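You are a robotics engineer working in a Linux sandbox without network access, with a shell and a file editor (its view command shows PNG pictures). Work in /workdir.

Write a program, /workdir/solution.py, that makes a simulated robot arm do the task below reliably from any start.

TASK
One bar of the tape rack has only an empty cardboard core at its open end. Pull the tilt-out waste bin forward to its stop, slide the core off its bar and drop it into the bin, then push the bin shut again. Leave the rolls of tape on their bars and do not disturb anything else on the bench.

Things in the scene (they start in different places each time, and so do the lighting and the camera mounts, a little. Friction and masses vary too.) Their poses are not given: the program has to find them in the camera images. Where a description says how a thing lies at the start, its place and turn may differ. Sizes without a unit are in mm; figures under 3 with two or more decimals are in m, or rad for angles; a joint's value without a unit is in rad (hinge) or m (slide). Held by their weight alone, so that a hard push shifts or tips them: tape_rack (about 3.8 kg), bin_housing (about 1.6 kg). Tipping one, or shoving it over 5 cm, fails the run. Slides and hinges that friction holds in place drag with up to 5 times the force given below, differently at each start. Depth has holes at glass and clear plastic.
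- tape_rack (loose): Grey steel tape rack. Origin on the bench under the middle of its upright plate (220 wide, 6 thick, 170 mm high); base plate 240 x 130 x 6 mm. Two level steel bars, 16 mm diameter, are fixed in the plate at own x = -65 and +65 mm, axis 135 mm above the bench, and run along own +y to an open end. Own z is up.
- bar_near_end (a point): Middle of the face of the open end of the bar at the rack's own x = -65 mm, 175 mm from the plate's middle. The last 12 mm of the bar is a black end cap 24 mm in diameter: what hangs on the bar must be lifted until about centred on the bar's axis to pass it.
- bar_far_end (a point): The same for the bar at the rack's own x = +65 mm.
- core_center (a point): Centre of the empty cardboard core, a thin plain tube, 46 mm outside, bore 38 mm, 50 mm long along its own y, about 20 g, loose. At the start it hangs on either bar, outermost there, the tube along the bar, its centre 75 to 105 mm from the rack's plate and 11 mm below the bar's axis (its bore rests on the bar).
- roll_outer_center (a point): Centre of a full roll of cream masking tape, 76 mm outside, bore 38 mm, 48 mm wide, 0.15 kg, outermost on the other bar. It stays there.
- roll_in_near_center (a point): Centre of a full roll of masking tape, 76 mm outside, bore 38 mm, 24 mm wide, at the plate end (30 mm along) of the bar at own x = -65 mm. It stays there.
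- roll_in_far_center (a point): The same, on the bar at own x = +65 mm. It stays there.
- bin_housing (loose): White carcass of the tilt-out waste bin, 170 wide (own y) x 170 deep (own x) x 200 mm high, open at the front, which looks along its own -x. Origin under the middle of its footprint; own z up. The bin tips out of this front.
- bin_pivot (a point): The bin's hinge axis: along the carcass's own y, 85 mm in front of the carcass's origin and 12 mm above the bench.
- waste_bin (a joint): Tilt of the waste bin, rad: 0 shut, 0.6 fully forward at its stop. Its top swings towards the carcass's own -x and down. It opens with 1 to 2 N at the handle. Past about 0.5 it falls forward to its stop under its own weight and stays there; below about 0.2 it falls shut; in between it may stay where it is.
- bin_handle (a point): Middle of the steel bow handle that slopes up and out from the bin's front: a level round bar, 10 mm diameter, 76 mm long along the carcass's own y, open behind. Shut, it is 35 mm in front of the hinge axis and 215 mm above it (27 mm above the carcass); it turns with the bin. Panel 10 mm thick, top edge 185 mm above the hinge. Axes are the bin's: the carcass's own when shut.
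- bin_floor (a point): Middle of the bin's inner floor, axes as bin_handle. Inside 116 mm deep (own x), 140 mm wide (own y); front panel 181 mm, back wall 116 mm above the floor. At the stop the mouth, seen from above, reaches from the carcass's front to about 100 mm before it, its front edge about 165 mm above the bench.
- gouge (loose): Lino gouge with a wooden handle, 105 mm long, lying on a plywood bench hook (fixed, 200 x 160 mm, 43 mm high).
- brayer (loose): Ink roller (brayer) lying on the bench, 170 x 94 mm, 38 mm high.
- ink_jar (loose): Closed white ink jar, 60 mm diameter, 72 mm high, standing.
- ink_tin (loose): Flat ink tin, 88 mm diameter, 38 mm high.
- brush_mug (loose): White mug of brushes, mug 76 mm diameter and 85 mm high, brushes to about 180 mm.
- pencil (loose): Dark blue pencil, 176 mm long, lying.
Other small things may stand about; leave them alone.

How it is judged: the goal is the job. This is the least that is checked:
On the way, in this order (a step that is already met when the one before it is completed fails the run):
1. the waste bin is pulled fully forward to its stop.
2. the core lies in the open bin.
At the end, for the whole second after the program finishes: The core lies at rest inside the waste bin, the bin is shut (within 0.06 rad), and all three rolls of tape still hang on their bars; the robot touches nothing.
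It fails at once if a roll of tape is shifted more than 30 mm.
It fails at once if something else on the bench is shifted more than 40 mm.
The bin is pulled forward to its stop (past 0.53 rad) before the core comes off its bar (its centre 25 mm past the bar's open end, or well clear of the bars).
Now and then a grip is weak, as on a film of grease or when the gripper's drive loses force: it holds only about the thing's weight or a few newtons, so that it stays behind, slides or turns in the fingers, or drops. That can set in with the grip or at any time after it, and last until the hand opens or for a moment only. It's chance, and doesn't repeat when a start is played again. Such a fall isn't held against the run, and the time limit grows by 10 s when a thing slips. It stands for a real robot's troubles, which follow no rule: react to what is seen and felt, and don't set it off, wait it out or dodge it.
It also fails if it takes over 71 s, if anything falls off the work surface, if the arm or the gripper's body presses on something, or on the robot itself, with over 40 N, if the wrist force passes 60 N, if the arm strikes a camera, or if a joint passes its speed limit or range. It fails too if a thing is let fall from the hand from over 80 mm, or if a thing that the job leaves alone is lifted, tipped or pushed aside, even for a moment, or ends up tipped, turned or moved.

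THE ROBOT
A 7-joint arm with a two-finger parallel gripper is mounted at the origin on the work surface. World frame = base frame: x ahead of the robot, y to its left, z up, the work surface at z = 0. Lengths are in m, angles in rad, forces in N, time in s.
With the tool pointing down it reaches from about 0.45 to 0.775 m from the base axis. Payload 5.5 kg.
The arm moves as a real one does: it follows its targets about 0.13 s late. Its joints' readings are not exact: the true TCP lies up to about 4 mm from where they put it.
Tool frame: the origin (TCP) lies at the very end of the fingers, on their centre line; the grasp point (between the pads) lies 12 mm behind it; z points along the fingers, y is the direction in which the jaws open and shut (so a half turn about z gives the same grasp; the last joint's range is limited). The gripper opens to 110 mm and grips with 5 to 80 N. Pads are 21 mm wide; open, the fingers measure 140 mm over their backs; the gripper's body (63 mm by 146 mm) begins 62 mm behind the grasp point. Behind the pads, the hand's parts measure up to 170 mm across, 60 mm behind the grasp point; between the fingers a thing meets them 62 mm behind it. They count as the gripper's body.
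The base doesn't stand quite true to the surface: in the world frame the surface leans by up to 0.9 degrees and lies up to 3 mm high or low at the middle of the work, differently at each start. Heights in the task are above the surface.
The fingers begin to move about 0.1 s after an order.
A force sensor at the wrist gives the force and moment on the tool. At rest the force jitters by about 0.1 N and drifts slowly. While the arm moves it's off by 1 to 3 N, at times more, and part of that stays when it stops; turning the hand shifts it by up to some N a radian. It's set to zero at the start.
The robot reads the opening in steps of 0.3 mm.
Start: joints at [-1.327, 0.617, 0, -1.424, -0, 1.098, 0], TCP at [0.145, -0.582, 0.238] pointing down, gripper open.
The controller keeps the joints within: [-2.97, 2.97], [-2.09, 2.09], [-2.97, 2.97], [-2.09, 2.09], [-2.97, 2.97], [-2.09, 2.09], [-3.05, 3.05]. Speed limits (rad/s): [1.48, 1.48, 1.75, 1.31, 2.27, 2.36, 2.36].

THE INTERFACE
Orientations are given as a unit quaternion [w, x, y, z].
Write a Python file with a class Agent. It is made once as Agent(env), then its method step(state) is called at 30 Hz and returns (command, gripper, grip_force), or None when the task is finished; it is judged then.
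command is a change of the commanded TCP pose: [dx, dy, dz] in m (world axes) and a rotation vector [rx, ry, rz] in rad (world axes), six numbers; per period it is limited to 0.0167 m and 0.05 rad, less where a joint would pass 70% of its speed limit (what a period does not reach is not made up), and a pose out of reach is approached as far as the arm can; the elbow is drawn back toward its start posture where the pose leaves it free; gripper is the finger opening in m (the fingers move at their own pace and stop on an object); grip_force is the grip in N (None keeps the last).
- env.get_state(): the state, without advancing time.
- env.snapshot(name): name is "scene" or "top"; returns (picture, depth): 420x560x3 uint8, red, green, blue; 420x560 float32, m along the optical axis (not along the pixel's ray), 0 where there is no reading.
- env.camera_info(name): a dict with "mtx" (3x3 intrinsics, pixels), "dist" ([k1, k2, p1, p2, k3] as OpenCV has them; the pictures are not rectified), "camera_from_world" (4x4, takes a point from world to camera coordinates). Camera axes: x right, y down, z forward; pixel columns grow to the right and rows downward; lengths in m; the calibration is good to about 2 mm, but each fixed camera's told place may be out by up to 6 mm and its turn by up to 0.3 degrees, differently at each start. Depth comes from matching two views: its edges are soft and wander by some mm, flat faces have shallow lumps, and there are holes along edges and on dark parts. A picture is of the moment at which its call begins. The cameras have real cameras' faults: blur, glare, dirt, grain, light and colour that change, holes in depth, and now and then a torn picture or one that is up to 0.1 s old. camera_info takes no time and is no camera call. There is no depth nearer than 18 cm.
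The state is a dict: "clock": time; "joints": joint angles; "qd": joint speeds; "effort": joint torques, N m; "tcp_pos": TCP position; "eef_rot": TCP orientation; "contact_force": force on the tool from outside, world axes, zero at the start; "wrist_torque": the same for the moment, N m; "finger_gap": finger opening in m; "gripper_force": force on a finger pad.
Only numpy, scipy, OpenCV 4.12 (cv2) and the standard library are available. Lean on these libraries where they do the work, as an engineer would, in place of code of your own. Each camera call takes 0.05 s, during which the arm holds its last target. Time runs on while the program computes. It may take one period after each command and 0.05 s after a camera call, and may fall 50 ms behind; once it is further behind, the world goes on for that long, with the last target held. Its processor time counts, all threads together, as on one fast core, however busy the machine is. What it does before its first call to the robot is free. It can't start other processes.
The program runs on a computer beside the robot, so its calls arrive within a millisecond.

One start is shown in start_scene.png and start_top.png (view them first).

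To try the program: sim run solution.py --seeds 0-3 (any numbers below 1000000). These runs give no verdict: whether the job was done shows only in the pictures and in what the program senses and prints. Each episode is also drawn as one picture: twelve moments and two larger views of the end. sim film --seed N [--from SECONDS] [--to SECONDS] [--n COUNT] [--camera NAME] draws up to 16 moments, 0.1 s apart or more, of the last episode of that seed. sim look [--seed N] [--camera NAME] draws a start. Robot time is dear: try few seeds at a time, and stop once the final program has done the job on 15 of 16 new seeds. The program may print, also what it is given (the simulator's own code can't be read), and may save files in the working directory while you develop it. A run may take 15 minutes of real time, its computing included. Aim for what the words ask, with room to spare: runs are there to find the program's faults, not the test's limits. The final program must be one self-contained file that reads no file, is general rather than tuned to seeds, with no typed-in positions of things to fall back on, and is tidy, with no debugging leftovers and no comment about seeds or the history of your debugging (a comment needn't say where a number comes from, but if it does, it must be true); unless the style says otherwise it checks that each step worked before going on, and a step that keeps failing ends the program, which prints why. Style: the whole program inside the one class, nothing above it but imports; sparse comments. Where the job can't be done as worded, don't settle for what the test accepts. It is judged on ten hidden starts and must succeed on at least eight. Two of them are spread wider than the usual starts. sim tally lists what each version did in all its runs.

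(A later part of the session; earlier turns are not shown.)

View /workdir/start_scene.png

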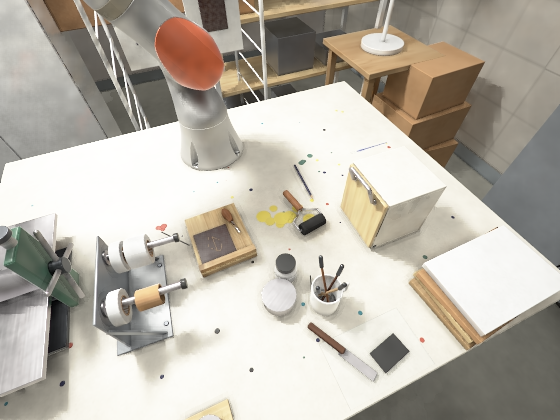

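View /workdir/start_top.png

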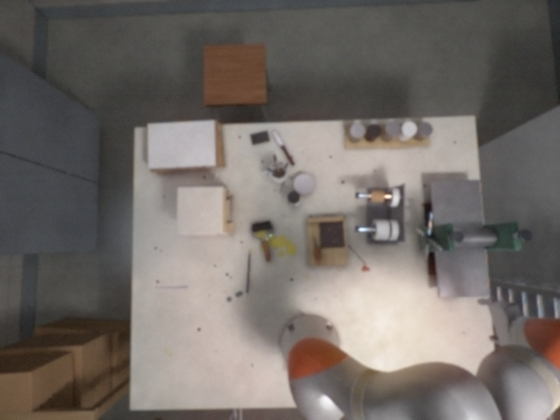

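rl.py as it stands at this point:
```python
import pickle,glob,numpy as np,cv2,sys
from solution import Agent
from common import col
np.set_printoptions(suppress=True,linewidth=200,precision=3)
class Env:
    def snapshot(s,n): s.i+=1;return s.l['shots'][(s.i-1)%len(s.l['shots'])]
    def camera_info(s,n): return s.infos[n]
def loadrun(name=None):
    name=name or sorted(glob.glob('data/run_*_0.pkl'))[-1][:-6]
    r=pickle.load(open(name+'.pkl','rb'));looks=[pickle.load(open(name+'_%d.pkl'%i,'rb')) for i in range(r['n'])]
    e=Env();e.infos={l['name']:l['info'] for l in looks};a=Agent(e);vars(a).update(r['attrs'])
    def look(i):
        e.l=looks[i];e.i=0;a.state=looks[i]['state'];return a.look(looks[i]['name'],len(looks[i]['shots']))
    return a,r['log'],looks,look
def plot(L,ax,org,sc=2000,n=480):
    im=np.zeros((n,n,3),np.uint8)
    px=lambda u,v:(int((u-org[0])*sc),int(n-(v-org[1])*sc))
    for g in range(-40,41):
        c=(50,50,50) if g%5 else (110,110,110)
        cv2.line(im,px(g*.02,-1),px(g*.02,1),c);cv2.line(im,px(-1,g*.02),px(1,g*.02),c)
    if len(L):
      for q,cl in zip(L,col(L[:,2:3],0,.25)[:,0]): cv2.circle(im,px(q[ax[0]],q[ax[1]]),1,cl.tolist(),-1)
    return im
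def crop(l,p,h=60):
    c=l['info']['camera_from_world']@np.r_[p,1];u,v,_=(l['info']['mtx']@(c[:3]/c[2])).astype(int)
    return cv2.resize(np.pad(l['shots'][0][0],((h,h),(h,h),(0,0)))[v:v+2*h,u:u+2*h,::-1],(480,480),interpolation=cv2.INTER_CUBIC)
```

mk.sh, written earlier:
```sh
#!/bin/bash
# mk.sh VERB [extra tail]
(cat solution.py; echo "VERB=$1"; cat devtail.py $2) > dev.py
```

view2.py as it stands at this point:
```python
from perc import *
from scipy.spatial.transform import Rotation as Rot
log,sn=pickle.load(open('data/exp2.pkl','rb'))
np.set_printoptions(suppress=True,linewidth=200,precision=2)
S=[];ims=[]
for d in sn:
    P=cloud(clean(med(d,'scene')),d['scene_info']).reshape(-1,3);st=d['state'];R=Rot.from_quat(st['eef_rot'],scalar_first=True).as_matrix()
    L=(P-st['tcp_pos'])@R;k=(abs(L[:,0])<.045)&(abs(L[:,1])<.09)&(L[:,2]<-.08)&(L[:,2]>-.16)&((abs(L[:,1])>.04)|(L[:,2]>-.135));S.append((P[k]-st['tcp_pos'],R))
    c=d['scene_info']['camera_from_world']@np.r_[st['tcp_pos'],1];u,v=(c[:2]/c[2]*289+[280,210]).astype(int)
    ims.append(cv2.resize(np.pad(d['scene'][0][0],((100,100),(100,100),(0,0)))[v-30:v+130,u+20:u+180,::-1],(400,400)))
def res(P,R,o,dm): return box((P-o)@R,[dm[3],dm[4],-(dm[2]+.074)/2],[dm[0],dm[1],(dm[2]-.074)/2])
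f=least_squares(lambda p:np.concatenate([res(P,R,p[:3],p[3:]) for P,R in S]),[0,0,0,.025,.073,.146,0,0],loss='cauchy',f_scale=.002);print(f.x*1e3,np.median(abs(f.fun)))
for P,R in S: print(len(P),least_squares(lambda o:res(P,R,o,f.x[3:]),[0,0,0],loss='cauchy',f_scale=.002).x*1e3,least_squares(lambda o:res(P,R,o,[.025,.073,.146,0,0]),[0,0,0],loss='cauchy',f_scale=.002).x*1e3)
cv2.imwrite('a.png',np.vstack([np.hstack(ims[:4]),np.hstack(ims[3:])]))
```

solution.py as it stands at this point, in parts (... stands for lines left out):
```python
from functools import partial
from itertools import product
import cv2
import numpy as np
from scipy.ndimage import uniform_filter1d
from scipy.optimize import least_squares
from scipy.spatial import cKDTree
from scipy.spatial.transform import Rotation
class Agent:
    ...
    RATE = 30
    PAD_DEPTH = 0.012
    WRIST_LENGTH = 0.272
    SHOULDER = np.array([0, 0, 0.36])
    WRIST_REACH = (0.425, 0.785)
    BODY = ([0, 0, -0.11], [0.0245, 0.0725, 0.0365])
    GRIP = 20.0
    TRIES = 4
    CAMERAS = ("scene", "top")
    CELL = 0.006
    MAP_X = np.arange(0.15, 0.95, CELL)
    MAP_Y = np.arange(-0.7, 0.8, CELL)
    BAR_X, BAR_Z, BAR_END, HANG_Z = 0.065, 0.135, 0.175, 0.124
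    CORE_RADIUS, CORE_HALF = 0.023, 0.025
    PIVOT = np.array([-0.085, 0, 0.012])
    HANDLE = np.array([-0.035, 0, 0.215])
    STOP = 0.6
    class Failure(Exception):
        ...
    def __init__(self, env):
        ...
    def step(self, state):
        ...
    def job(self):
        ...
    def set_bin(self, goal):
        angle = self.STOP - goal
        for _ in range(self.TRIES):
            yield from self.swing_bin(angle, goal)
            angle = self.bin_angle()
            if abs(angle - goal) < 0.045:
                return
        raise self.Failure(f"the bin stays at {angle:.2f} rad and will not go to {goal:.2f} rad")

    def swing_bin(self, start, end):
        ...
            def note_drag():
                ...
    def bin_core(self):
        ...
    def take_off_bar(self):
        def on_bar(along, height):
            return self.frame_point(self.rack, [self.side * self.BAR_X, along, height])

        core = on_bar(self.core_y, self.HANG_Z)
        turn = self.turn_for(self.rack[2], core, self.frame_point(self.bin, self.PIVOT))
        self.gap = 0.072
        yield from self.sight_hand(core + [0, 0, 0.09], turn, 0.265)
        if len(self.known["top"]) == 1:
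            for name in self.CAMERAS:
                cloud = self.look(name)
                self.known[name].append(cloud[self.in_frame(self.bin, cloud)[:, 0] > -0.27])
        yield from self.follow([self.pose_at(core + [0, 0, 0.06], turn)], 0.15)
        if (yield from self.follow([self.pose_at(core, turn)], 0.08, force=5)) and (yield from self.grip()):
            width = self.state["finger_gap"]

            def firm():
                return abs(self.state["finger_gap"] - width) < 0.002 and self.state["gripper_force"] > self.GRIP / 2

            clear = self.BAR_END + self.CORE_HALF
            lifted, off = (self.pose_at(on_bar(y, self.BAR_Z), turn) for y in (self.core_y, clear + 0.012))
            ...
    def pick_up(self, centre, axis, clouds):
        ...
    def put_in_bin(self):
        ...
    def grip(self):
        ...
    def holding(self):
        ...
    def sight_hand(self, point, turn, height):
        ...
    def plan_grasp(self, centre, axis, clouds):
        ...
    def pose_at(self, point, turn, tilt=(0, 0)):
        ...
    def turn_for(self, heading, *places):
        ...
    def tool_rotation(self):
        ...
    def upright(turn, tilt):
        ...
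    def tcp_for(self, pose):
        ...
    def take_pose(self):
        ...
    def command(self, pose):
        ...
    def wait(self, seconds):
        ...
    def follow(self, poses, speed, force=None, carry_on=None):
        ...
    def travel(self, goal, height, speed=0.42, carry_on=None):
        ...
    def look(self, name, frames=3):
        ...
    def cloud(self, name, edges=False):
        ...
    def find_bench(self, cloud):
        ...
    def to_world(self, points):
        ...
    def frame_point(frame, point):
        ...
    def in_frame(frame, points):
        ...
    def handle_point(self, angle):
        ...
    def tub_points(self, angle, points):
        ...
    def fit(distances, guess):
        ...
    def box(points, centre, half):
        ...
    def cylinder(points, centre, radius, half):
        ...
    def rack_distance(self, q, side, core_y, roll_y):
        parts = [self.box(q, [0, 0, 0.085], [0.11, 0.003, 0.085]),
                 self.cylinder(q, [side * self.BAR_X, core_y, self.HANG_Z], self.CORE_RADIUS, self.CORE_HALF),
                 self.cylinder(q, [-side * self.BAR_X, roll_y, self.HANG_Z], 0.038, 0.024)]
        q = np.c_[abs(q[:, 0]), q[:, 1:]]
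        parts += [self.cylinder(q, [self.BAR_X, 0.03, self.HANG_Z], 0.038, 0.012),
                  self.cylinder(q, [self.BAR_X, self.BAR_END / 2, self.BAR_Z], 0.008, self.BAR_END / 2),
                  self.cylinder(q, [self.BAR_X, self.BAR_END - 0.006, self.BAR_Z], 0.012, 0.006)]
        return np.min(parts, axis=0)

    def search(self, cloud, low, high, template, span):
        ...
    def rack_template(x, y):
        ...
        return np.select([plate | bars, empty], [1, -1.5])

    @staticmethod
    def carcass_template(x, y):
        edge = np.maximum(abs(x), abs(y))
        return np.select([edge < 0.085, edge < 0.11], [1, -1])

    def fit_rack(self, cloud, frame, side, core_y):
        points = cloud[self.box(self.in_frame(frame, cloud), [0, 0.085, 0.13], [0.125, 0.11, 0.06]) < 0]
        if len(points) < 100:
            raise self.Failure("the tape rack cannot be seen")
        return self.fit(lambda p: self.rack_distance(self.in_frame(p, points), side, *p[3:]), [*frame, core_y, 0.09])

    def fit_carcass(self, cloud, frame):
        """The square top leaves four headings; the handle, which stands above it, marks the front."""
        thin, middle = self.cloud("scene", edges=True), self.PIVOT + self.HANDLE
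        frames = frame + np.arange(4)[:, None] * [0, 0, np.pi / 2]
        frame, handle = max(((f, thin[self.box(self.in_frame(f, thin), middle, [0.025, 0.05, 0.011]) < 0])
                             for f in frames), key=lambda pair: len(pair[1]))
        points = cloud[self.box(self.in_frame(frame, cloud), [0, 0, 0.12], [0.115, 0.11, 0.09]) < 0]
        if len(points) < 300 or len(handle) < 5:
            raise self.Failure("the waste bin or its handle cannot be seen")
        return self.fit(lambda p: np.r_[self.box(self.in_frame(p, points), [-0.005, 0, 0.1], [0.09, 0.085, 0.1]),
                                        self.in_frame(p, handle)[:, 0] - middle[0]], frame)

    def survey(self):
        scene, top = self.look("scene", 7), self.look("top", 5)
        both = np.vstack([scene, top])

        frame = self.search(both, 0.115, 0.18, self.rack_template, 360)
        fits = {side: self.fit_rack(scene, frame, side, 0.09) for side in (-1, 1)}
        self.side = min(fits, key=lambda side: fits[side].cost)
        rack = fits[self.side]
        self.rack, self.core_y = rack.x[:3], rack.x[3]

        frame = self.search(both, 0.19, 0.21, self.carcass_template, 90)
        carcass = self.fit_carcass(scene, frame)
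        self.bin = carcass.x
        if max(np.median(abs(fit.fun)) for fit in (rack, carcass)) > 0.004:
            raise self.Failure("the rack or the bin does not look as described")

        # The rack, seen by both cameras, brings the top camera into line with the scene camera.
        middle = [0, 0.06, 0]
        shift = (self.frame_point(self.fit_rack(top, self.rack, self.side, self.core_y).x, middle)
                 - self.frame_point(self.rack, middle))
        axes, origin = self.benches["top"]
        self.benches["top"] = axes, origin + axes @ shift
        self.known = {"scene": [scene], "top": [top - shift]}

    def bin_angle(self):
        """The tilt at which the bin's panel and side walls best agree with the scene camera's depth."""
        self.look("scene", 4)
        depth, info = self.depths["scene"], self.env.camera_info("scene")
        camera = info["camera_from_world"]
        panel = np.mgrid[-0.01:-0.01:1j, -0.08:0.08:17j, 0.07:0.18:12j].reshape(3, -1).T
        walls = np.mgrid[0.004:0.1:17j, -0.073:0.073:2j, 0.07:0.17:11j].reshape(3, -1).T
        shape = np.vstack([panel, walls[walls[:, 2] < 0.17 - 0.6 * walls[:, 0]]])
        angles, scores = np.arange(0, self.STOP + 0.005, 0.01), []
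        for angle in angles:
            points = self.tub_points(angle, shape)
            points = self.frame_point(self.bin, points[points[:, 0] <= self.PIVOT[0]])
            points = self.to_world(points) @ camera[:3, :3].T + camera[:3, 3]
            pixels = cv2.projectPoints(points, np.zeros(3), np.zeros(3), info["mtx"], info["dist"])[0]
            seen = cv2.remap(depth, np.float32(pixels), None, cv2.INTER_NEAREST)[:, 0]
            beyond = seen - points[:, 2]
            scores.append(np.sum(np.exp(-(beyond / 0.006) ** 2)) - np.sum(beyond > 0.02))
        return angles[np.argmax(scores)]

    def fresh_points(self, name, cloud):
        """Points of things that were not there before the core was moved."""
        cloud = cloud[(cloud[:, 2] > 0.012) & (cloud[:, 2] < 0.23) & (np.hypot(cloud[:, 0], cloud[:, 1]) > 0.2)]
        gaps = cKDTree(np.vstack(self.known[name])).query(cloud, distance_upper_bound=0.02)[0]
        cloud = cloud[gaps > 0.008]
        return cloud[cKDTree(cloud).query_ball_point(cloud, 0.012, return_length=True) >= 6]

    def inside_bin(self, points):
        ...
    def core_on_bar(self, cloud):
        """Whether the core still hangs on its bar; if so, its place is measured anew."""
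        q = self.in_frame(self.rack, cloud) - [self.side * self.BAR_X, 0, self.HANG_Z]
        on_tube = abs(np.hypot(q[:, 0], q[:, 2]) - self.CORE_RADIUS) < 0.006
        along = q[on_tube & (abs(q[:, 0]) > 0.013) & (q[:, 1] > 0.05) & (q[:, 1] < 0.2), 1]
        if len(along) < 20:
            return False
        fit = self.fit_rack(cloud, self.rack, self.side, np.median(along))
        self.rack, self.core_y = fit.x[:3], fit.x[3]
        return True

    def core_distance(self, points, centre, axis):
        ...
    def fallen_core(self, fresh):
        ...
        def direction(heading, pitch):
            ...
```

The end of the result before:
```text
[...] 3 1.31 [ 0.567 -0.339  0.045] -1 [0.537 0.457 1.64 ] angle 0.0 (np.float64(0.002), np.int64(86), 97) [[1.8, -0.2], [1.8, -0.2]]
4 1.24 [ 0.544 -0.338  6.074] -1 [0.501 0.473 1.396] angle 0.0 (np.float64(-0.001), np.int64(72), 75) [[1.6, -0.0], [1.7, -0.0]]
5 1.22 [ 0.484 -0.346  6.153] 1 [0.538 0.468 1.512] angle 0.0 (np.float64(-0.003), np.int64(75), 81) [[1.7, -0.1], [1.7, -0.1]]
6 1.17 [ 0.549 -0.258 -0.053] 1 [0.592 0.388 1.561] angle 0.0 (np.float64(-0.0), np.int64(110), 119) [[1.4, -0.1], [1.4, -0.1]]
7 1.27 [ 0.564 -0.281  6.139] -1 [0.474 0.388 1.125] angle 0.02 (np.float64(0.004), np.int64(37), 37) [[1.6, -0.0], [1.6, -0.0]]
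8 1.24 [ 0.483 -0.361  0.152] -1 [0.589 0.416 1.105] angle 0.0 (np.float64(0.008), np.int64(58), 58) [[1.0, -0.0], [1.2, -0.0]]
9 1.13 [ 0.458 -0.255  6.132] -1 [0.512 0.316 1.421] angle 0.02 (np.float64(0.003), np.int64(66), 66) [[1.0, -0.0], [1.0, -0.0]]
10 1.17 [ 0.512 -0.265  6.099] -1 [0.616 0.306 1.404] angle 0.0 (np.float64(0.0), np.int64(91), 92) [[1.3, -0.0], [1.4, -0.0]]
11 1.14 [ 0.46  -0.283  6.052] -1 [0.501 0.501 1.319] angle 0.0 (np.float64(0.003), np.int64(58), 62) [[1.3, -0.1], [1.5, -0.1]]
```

```bash
cd /workdir; cat > v6.py <<'E'
from rl import *
from scipy.optimize import least_squares
import time
class E2:
    def __init__(s,d): s.d=d;s.i=0
    def snapshot(s,n): s.i+=1;return s.d[n][s.i%5]
    def camera_info(s,n): return s.d[n+'_info']
rng=np.random.default_rng(0)
for sd in range(12):
    a=Agent(E2(pickle.load(open(f'data/s{sd}.pkl','rb'))));a.survey();sc=a.known['scene'][0]
    P=sc[a.box(a.in_frame(a.rack, sc), [0, 0.085, 0.13], [0.125, 0.11, 0.06]) < 0]
    for mode in(0,1,2):
        R=[];t=time.process_time()
        for k in range(8):
            g=np.r_[a.rack+rng.uniform(-1,1,3)*[.008,.008,.06],.09,.09]
            fn=lambda p:a.rack_distance(a.in_frame(p,P),a.side,*p[3:])
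            if mode==0:f=a.fit(fn,g)
            else:
                if mode==2: g=least_squares(fn,g,loss='soft_l1',f_scale=.005,x_scale=[1,1,8,1,1],ftol=1e-4).x
                f=least_squares(fn,g,loss='cauchy',f_scale=.003,x_scale=[1,1,8,1,1],ftol=1e-5)
            e=a.in_frame(a.rack,a.frame_point(f.x,[a.side*.065,.175,0]));c=a.in_frame(a.rack,a.frame_point(f.x,[a.side*.065,f.x[3],0]))
            R.append([f.cost*1e3,(e[0]-a.side*.065)*1e3,e[1]*1e3-175,c[1]*1e3,np.degrees(f.x[2]-a.rack[2])])
        R=np.array(R);print(sd,mode,'best',R[R[:,0].argmin()].round(1),'range',np.ptp(R,axis=0).round(1),'%.2f'%((time.process_time()-t)/8))
E
python3 v6.py
```

```text
0 0 best [ 1.8  0.   0.  98.6 -0. ] range [0.2 2.8 5.2 0.8 1.6] 0.04
0 1 best [ 1.8 -0.  -0.  98.6  0. ] range [0.2 2.8 5.  0.7 1.6] 0.02
0 2 best [ 1.8 -0.  -0.  98.9  0. ] range [0.2 0.6 5.  0.3 0.3] 0.04
1 0 best [ 0.9 -0.   0.  79.2 -0. ] range [0.  0.  0.  8.7 0. ] 0.03
1 1 best [ 0.9 -0.1  0.  83.9  0. ] range [0.  0.1 0.  4.1 0. ] 0.01
1 2 best [ 0.9 -0.1  0.  83.9  0. ] range [0.  0.1 0.  3.7 0. ] 0.02
2 0 best [ 2.7  0.  -0.  93.2 -0. ] range [0.9 2.9 1.7 0.7 1.7] 0.04
2 1 best [ 2.7  0.  -0.  93.2 -0. ] range [1.1 0.1 4.6 0.2 0.1] 0.04
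2 2 best [ 2.7  0.  -0.  93.3 -0. ] range [0. 0. 0. 0. 0.] 0.04
3 0 best [ 2.2  0.   0.  87.9 -0. ] range [0.3 0.1 5.4 0.9 0.1] 0.05
3 1 best [ 2.2  0.   0.  87.9 -0. ] range [0.3 0.1 5.4 0.6 0. ] 0.03
3 2 best [ 2.2  0.   0.  87.9 -0. ] range [0.3 0.1 5.4 0.6 0.1] 0.04
4 0 best [ 2.5  0.   0.  83.6 -0. ] range [1.4 3.  5.2 0.  1.7] 0.05
4 1 best [ 2.5  0.   0.  83.6 -0. ] range [0.9 0.  5.4 0.  0.1] 0.03
4 2 best [ 2.5  0.   0.  83.6 -0. ] range [0.9 0.  5.4 0.  0.1] 0.04
5 0 best [  2.2  -3.   -1.9 100.5   1.7] range [0.4 3.6 5.4 0.9 1.9] 0.04
5 1 best [  2.2  -3.   -1.9 101.3   1.7] range [0.4 3.6 5.4 2.1 1.9] 0.04
5 2 best [  2.2  -3.   -1.9 101.3   1.7] range [0.4 3.6 5.4 2.1 1.9] 0.05
6 0 best [ 1.4  0.1  0.  74.8 -0.1] range [0.1 0.8 4.3 0.  0.4] 0.05
6 1 best [ 1.4  0.1  0.  74.8 -0.1] range [0.1 2.2 4.3 0.1 1.1] 0.03
6 2 best [ 1.4 -0.   0.  74.8  0. ] range [0.1 0.8 4.2 0.  0.4] 0.04
7 0 best [ 2.1  0.2  5.5 96.  -0.1] range [0.  0.1 5.5 0.9 0.1] 0.04
7 1 best [ 2.1  0.2  5.5 96.  -0.1] range [0.  0.1 5.5 0.  0.1] 0.03
7 2 best [ 2.1  0.2  5.5 96.1 -0.1] range [0.  0.1 5.5 0.1 0.1] 0.04
8 0 best [ 1.6  0.   0.  78.8 -0. ] range [0.  1.7 1.3 0.1 0.9] 0.04
8 1 best [ 1.6 -0.1 -4.5 78.8  0.1] range [0.  1.8 4.5 0.1 0.9] 0.02
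8 2 best [ 1.6  0.1 -4.1 78.8 -0.1] range [0.  1.7 4.1 0.1 0.9] 0.03
9 0 best [ 1.7  0.1  5.4 88.1 -0.1] range [0.1 0.1 5.4 0.4 0.1] 0.04
9 1 best [ 1.7  0.1  5.4 88.1 -0.1] range [0.1 0.1 5.4 0.8 0.1] 0.03
9 2 best [ 1.7  0.1  5.4 88.1 -0.1] range [0.1 0.1 5.4 0.4 0.1] 0.05
10 0 best [ 1.8 -0.   5.1 77.  -0. ] range [0.2 0.1 5.1 5.1 0. ] 0.04
10 1 best [ 1.8 -0.1  5.1 77.9 -0. ] range [0.2 0.1 5.1 0.  0. ] 0.03
10 2 best [ 1.8 -0.1  5.1 77.9 -0. ] range [0.2 0.1 5.1 2.5 0. ] 0.04
11 0 best [ 2.3 -0.2 -5.8 90.7  0.1] range [0.4 0.1 5.7 0.4 0.1] 0.05
11 1 best [ 2.3 -0.2 -5.8 90.7  0.1] range [0.4 2.8 5.9 0.3 1.7] 0.03
11 2 best [ 2.3 -0.2 -5.8 90.7  0.1] range [0.4 0.1 5.7 0.2 0.1] 0.04
```

```bash
cd /workdir; python3 - <<'E'
s=open('solution.py').read()
a=s.index("    def bin_angle"); b=s.index("    def fresh_points")
s=s[:a]+'''    def bin_angle(self):
        """The bin's tilt, read from where the handle is on its circle round the hinge."""
        for _ in range(self.TRIES):
            self.look("scene", 5)
            x, y, z = (self.in_frame(self.bin, self.cloud("scene", edges=True)) - self.PIVOT).T
            angles = np.arctan2(-x, z) - np.arctan2(-self.HANDLE[0], self.HANDLE[2])
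            out = np.hypot(x, z) - np.linalg.norm(self.HANDLE)
            angles = angles[(abs(y) < 0.042) & (out > -0.016) & (out < 0.008) & (abs(angles - 0.3) < 0.36)]
            alike = abs(angles[:, None] - angles) < 0.025
            if alike.sum(axis=1).max(initial=0) >= 6:
                return np.median(angles[alike[alike.sum(axis=1).argmax()]])
            yield from self.follow([self.pose + [0, 0, 0.03, 0, 0, 0]], 0.12)
        raise self.Failure("the bin's handle cannot be seen")

'''+s[b:]
s=s.replace("angle = self.bin_angle()","angle = np.clip((yield from self.bin_angle()), 0, self.STOP)")
a=s.index("    def fit_rack"); b=s.index("    def fit_carcass")
s=s[:a]+'''    def fit_rack(self, cloud, frame, side, core_y, restarts=((0, 0),)):
        """The thin plate and bars give the fit false minima, hence restarts offset along and about the rack."""
        points = cloud[self.box(self.in_frame(frame, cloud), [0, 0.085, 0.13], [0.125, 0.11, 0.06]) < 0]
        if len(points) < 100:
            raise self.Failure("the tape rack cannot be seen")
        guesses = [[*self.frame_point(frame, [0.08 * turn, along, 0])[:2], frame[2] + turn, core_y, 0.09]
                   for along, turn in restarts]
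        return min((self.fit(lambda p: self.rack_distance(self.in_frame(p, points), side, *p[3:]), guess)
                    for guess in guesses), key=lambda fit: fit.cost)

'''+s[b:]
s=s.replace('''        rack = fits[self.side]
        self.rack, self.core_y = rack.x[:3], rack.x[3]
''','''        self.rack = fits[self.side].x[:3]
        if not self.core_on_bar(scene):
            raise self.Failure("no empty core is seen on the rack")
''').replace("for fit in (rack, carcass)","for fit in (fits[self.side], carcass)")
s=s.replace('''        fit = self.fit_rack(cloud, self.rack, self.side, np.median(along))
        self.rack, self.core_y = fit.x[:3], fit.x[3]
        return True
''','''        core = self.frame_point(self.rack, [self.side * self.BAR_X, np.percentile(along, [4, 96]).mean(), 0])
        restarts = [(0, 0), *product((-0.005, 0.005), (-0.03, 0.03))]
        self.rack = self.fit_rack(cloud, self.rack, self.side, np.median(along), restarts).x[:3]
        self.core_y = self.in_frame(self.rack, core)[1]
        return True
''').replace("if so, its place is measured anew","if so, it and the rack are measured anew").replace("clear + 0.012","clear + 0.015")
open('solution.py','w').write(s)
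E
cat > v6.py <<'E'
from rl import *
import time
class E2:
    def __init__(s,d): s.d=d;s.i=0
    def snapshot(s,n): s.i+=1;return s.d[n][s.i%5]
    def camera_info(s,n): return s.d[n+'_info']
ims=[]
for sd in range(12):
    d=pickle.load(open(f'data/s{sd}.pkl','rb'));a=Agent(E2(d));t=time.process_time();a.survey();t=time.process_time()-t
    print(sd,'%.2f'%t,a.rack,np.degrees(a.rack[2]).round(1),a.side,round(a.core_y*1e3,1))
    info=d['scene_info'];c=info['camera_from_world']
    def px(p):
        q=a.to_world(a.frame_point(a.rack,p))@c[:3,:3].T+c[:3,3];return cv2.projectPoints(q,np.zeros(3),np.zeros(3),info['mtx'],info['dist'])[0][:,0]
    u,v=px([[0,.09,.13]])[0].astype(int)-60
    im=np.mean([x[0] for x in d['scene']],0)[v:v+120,u:u+120,::-1];im=cv2.resize((im/im.max()*255).astype(np.uint8),(480,480),interpolation=cv2.INTER_CUBIC)
    th=np.linspace(0,6.28,30)
    for x,y,z,r in[(a.side*.065,a.core_y+k*.025,.124,.023) for k in(-1,1)]+[(k*.065,.175,.135,.012) for k in(-1,1)]:
        for p in (px(np.c_[x+r*np.cos(th),th*0+y,z+r*np.sin(th)])-[u,v]+.5)*4-.5: cv2.circle(im,tuple(p.round().astype(int)),1,(0,255,0),-1)
    ims.append(im)
cv2.imwrite('a.png',np.vstack([np.hstack(ims[i:i+4]) for i in(0,4,8)]))
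E
python3 v6.py
```

View /workdir/a.png

```text
0 1.09 [ 0.472 -0.248  6.047] 346.5 1 103.1
1 1.26 [ 0.59  -0.227  0.217] 12.4 -1 81.4
2 1.30 [ 0.416 -0.362  6.085] 348.7 1 95.8
3 1.43 [ 0.567 -0.339  0.045] 2.6 -1 88.4
4 1.34 [ 0.544 -0.338  6.074] 348.0 -1 88.9
5 1.25 [ 0.485 -0.35   6.182] 354.2 1 106.6
6 1.25 [ 0.549 -0.258 -0.054] -3.1 1 73.7
7 1.43 [ 0.565 -0.275  6.136] 351.6 -1 95.7
8 1.36 [ 0.484 -0.365  0.151] 8.6 -1 87.2
9 1.25 [ 0.458 -0.249  6.13 ] 351.2 -1 87.5
10 1.31 [ 0.513 -0.26   6.099] 349.4 -1 74.0
11 1.24 [ 0.459 -0.288  6.055] 346.9 -1 103.1
```

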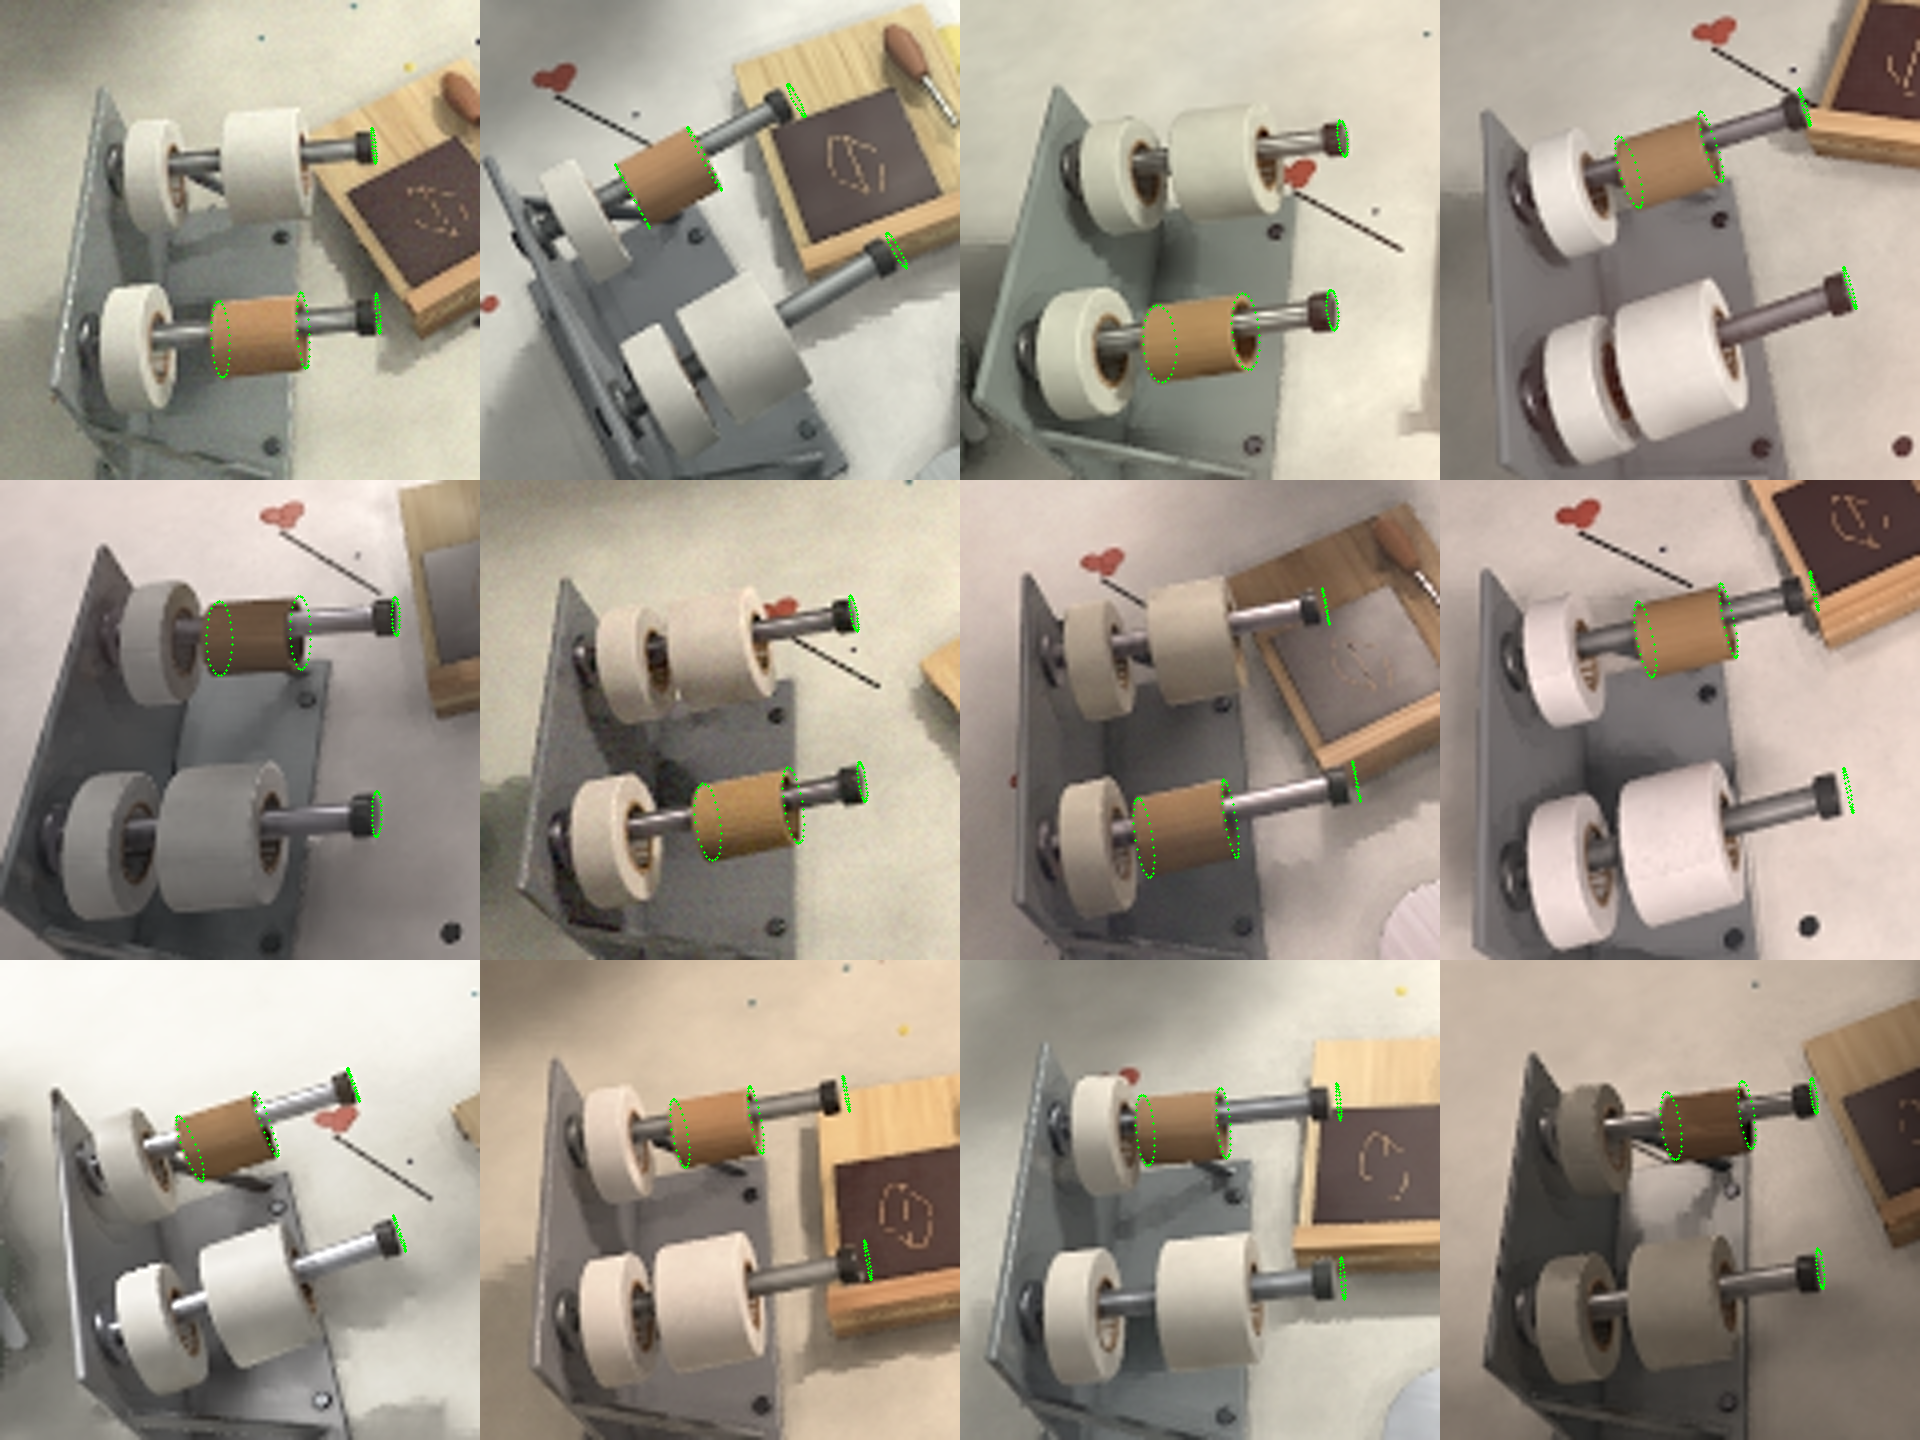

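```bash
cd /workdir; python3 - <<'E'
s=open('solution.py').read()
s=s.replace("self.box(q, [0, 0, 0.085], [0.11, 0.003, 0.085])","self.box(q, [0, 0.002, 0.085], [0.11, 0, 0.085])")
s=s.replace("restarts=((0, 0),)","turns=(0,)").replace("The thin plate and bars give the fit false minima, hence restarts offset along and about the rack.","The thin bars give the fit false minima, hence restarts from slightly turned frames.")
s=s.replace('''[0.08 * turn, along, 0])[:2], frame[2] + turn, core_y, 0.09]
                   for along, turn in restarts]''','''[0.04 * turn, 0, 0])[:2], frame[2] + turn, core_y, 0.09] for turn in turns]''')
s=s.replace("        restarts = [(0, 0), *product((-0.005, 0.005), (-0.03, 0.03))]\n","").replace("np.median(along), restarts)","np.median(along), (-0.03, 0, 0.03))")
open('solution.py','w').write(s)
E
python3 v6.py; rm data/run_*; ./mk.sh 1; time sim run dev.py --seeds 1-2
```

```text
0 1.04 [ 0.472 -0.247  6.047] 346.4 1 102.1
1 1.19 [ 0.59  -0.231  0.218] 12.5 -1 85.4
2 1.22 [ 0.416 -0.362  6.085] 348.7 1 95.1
3 1.37 [ 0.567 -0.338  0.046] 2.6 -1 87.5
4 1.26 [ 0.544 -0.338  6.074] 348.0 -1 88.1
5 1.17 [ 0.485 -0.349  6.182] 354.2 1 105.4
6 1.18 [ 0.548 -0.261 -0.056] -3.2 1 77.6
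7 1.31 [ 0.564 -0.28   6.138] 351.7 -1 100.3
8 1.28 [ 0.484 -0.365  0.154] 8.8 -1 87.1
9 1.21 [ 0.458 -0.254  6.132] 351.4 -1 92.1
10 1.21 [ 0.512 -0.265  6.1  ] 349.5 -1 78.4
11 1.20 [ 0.459 -0.287  6.055] 346.9 -1 102.1
seed 1: ran (39.04 s, 0.68 s of it while the program computed)
  peaks (forces smoothed over 0.04 s; joint_speed as a share of its limit): {'wrist_N': 25.9, 'joint_speed': 0.49}
  printed:
      0.0-  4.9 v0.42 ok=True Fmax 6.7 end [0.8 1.8 0.2] gap 110.0 gf 0.0 err 0.2
      5.0-  6.0 v0.42 ok=True Fmax 1.0 end [-0.4  0.7 -0.6] gap 28.1 gf 0.0 err 0.1
      6.1-  7.2 v0.05 ok=True Fmax 1.5 end [ 0.4 -0.   0.3] gap 28.1 gf 0.0 err 0.1
      7.4- 10.0 v0.06 ok=True Fmax 3.7 end [-0.4  0.5 -0.4] gap 17.9 gf 0.2 err 0.2
     10.0- 10.2 v0.01 ok=False Fmax 1.4 end [ 0.2  1.3 -0.6] gap 17.9 gf 1.1 err 0.8
     10.2- 10.7 v0.04 ok=True Fmax 3.3 end [ 0.1 -1.8  1.9] gap 17.9 gf 0.0 err 0.1
     10.9- 11.8 v0.12 ok=True Fmax 1.8 end [-0.2 -0.1 -0. ] gap 23.9 gf 0.0 err 0.2
     11.8- 13.9 v0.42 ok=True Fmax 5.0 end [ 0.5 -0.6 -0.7] gap 72.0 gf 0.0 err 0.2
     14.0- 15.5 v0.15 ok=True Fmax 2.5 end [-0.3 -1.   0.8] gap 72.0 gf 0.0 err 0.1
     15.5- 16.6 v0.08 ok=True Fmax 2.1 end [-0.2  0.6 -0.3] gap 72.0 gf 0.0 err 0.1
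     17.2- 19.9 v0.06 ok=True Fmax 2.7 end [ 0.6 -0.7 -1.2] gap 44.7 gf 20.0 err 0.1
     19.9- 21.9 v0.32 ok=True Fmax 4.5 end [-0.1  0.1  0.3] gap 44.7 gf 20.0 err 0.2
     22.0- 23.6 v0.09 ok=True Fmax 2.1 end [0.2 0.4 0.3] gap 44.7 gf 20.0 err 0.1
     23.6- 24.8 v0.03 ok=False Fmax 35.2 end [ 0.1 -0.1  0.1] gap 44.7 gf 20.0 err 0.1
     25.3- 26.6 v0.15 ok=True Fmax 2.9 end [-0.2 -0.4 -0.4] gap 66.0 gf 0.0 err 0.2
     26.6- 28.6 v0.42 ok=True Fmax 3.7 end [0.4 1.8 0.6] gap 66.0 gf 0.0 err 0.1
     28.7- 30.9 v0.42 ok=True Fmax 4.0 end [-0.1 -0.3  0.5] gap 28.1 gf 0.0 err 0.3
     31.0- 32.1 v0.05 ok=True Fmax 1.3 end [-0.3  0.5 -0.1] gap 28.1 gf 0.0 err 0.1
     32.4- 35.0 v0.06 ok=True Fmax 4.5 end [ 0.2 -0.3 -0. ] gap 17.9 gf 0.0 err 0.1
     35.0- 35.8 v0.01 ok=False Fmax 0.8 end [-0.3  0.1  0.4] gap 17.9 gf 0.9 err 0.9
     35.8- 36.3 v0.04 ok=True Fmax 2.3 end [-0.4  1.9 -1. ] gap 17.9 gf 0.0 err 0.1
     36.5- 37.4 v0.12 ok=True Fmax 2.2 end [0.6 0.4 0.1] gap 23.9 gf 0.0 err 0.2
    sight [[2.6, -1.7, -3.6], [0.3, -3.0, -3.6]] rack [ 0.59  -0.231  0.22 ] -1 0.085 bin [0.501 0.423 1.677] data/run_1799214303754752530
seed 2: ran (40.24 s, 0.68 s of it while the program computed)
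  peaks (forces smoothed over 0.04 s; joint_speed as a share of its limit): {'wrist_N': 35.0, 'joint_speed': 0.66}
  printed:
      0.0-  4.6 v0.42 ok=True Fmax 5.5 end [0.  0.5 0.3] gap 110.0 gf 0.0 err 0.2
      4.7-  6.0 v0.42 ok=True Fmax 2.0 end [-0.6  0.1 -0.4] gap 28.1 gf 0.0 err 0.0
      6.1-  7.2 v0.05 ok=True Fmax 1.8 end [ 0.1 -0.5 -0.1] gap 28.1 gf 0.0 err 0.1
      7.4- 10.0 v0.06 ok=True Fmax 2.7 end [ 0.2 -0.1 -0.3] gap 17.9 gf 0.0 err 0.1
     10.0- 11.3 v0.01 ok=False Fmax 1.3 end [0.5 1.2 0. ] gap 17.9 gf 1.9 err 1.0
     11.3- 11.8 v0.04 ok=True Fmax 4.9 end [-0.6 -4.2  0.3] gap 17.9 gf 0.0 err 0.1
     12.0- 12.9 v0.12 ok=True Fmax 2.7 end [-0.7  0.5  0.5] gap 23.9 gf 0.0 err 0.2
     12.9- 15.8 v0.42 ok=True Fmax 3.6 end [ 0.1 -0.1 -0.2] gap 72.0 gf 0.0 err 0.2
     15.8- 17.0 v0.15 ok=True Fmax 2.1 end [ 0.4 -0.5  0. ] gap 72.0 gf 0.0 err 0.2
     17.0- 18.1 v0.08 ok=True Fmax 1.9 end [0.1 0.2 0.7] gap 72.0 gf 0.0 err 0.1
     18.7- 21.3 v0.06 ok=True Fmax 2.1 end [-0.6 -0.2 -0.9] gap 44.7 gf 20.0 err 0.1
     21.3- 23.6 v0.32 ok=True Fmax 6.2 end [ 0.3 -0.1  0.2] gap 44.7 gf 20.0 err 0.2
     23.7- 25.2 v0.09 ok=True Fmax 2.1 end [ 0.2  0.1 -0.6] gap 44.7 gf 20.0 err 0.1
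     25.2- 26.5 v0.03 ok=False Fmax 52.0 end [-0.4 -0.3  0.3] gap 44.7 gf 20.0 err 0.1
     27.0- 28.2 v0.15 ok=True Fmax 3.2 end [0.3 0.3 0.7] gap 66.0 gf 0.0 err 0.2
     28.2- 30.4 v0.42 ok=True Fmax 3.2 end [ 0.3  0.3 -0.1] gap 66.0 gf 0.0 err 0.1
     30.5- 32.6 v0.42 ok=True Fmax 3.1 end [-0.3 -0.2 -0.3] gap 28.1 gf 0.0 err 0.2
     32.7- 33.8 v0.05 ok=True Fmax 1.3 end [ 0.3 -0.   0.1] gap 28.1 gf 0.0 err 0.1
     34.1- 36.7 v0.06 ok=True Fmax 2.3 end [-0.2  0.1 -0.1] gap 17.9 gf 0.0 err 0.1
     36.7- 37.0 v0.01 ok=False Fmax 0.8 end [ 0.1 -0.8 -0.1] gap 17.9 gf 1.4 err 0.9
     37.0- 37.4 v0.04 ok=True Fmax 3.6 end [ 0.4  3.4 -0.3] gap 17.9 gf 0.0 err 0.1
     37.6- 38.6 v0.12 ok=True Fmax 2.3 end [-0.1 -0.1 -0.3] gap 23.9 gf 0.0 err 0.2
    sight [[-3.8, -0.6, 0.5], [-6.2, -1.6, -1.7]] rack [ 0.416 -0.362  6.085] 1 0.095 bin [0.458 0.378 1.282] data/run_1799214303733250858
seed 1 drawn, picture: /workdir/pics/film_19_1.png
seed 2 drawn, picture: /workdir/pics/film_19_2.png
2 run

real	0m34.049s
user	0m0.019s
sys	0m0.004s
```

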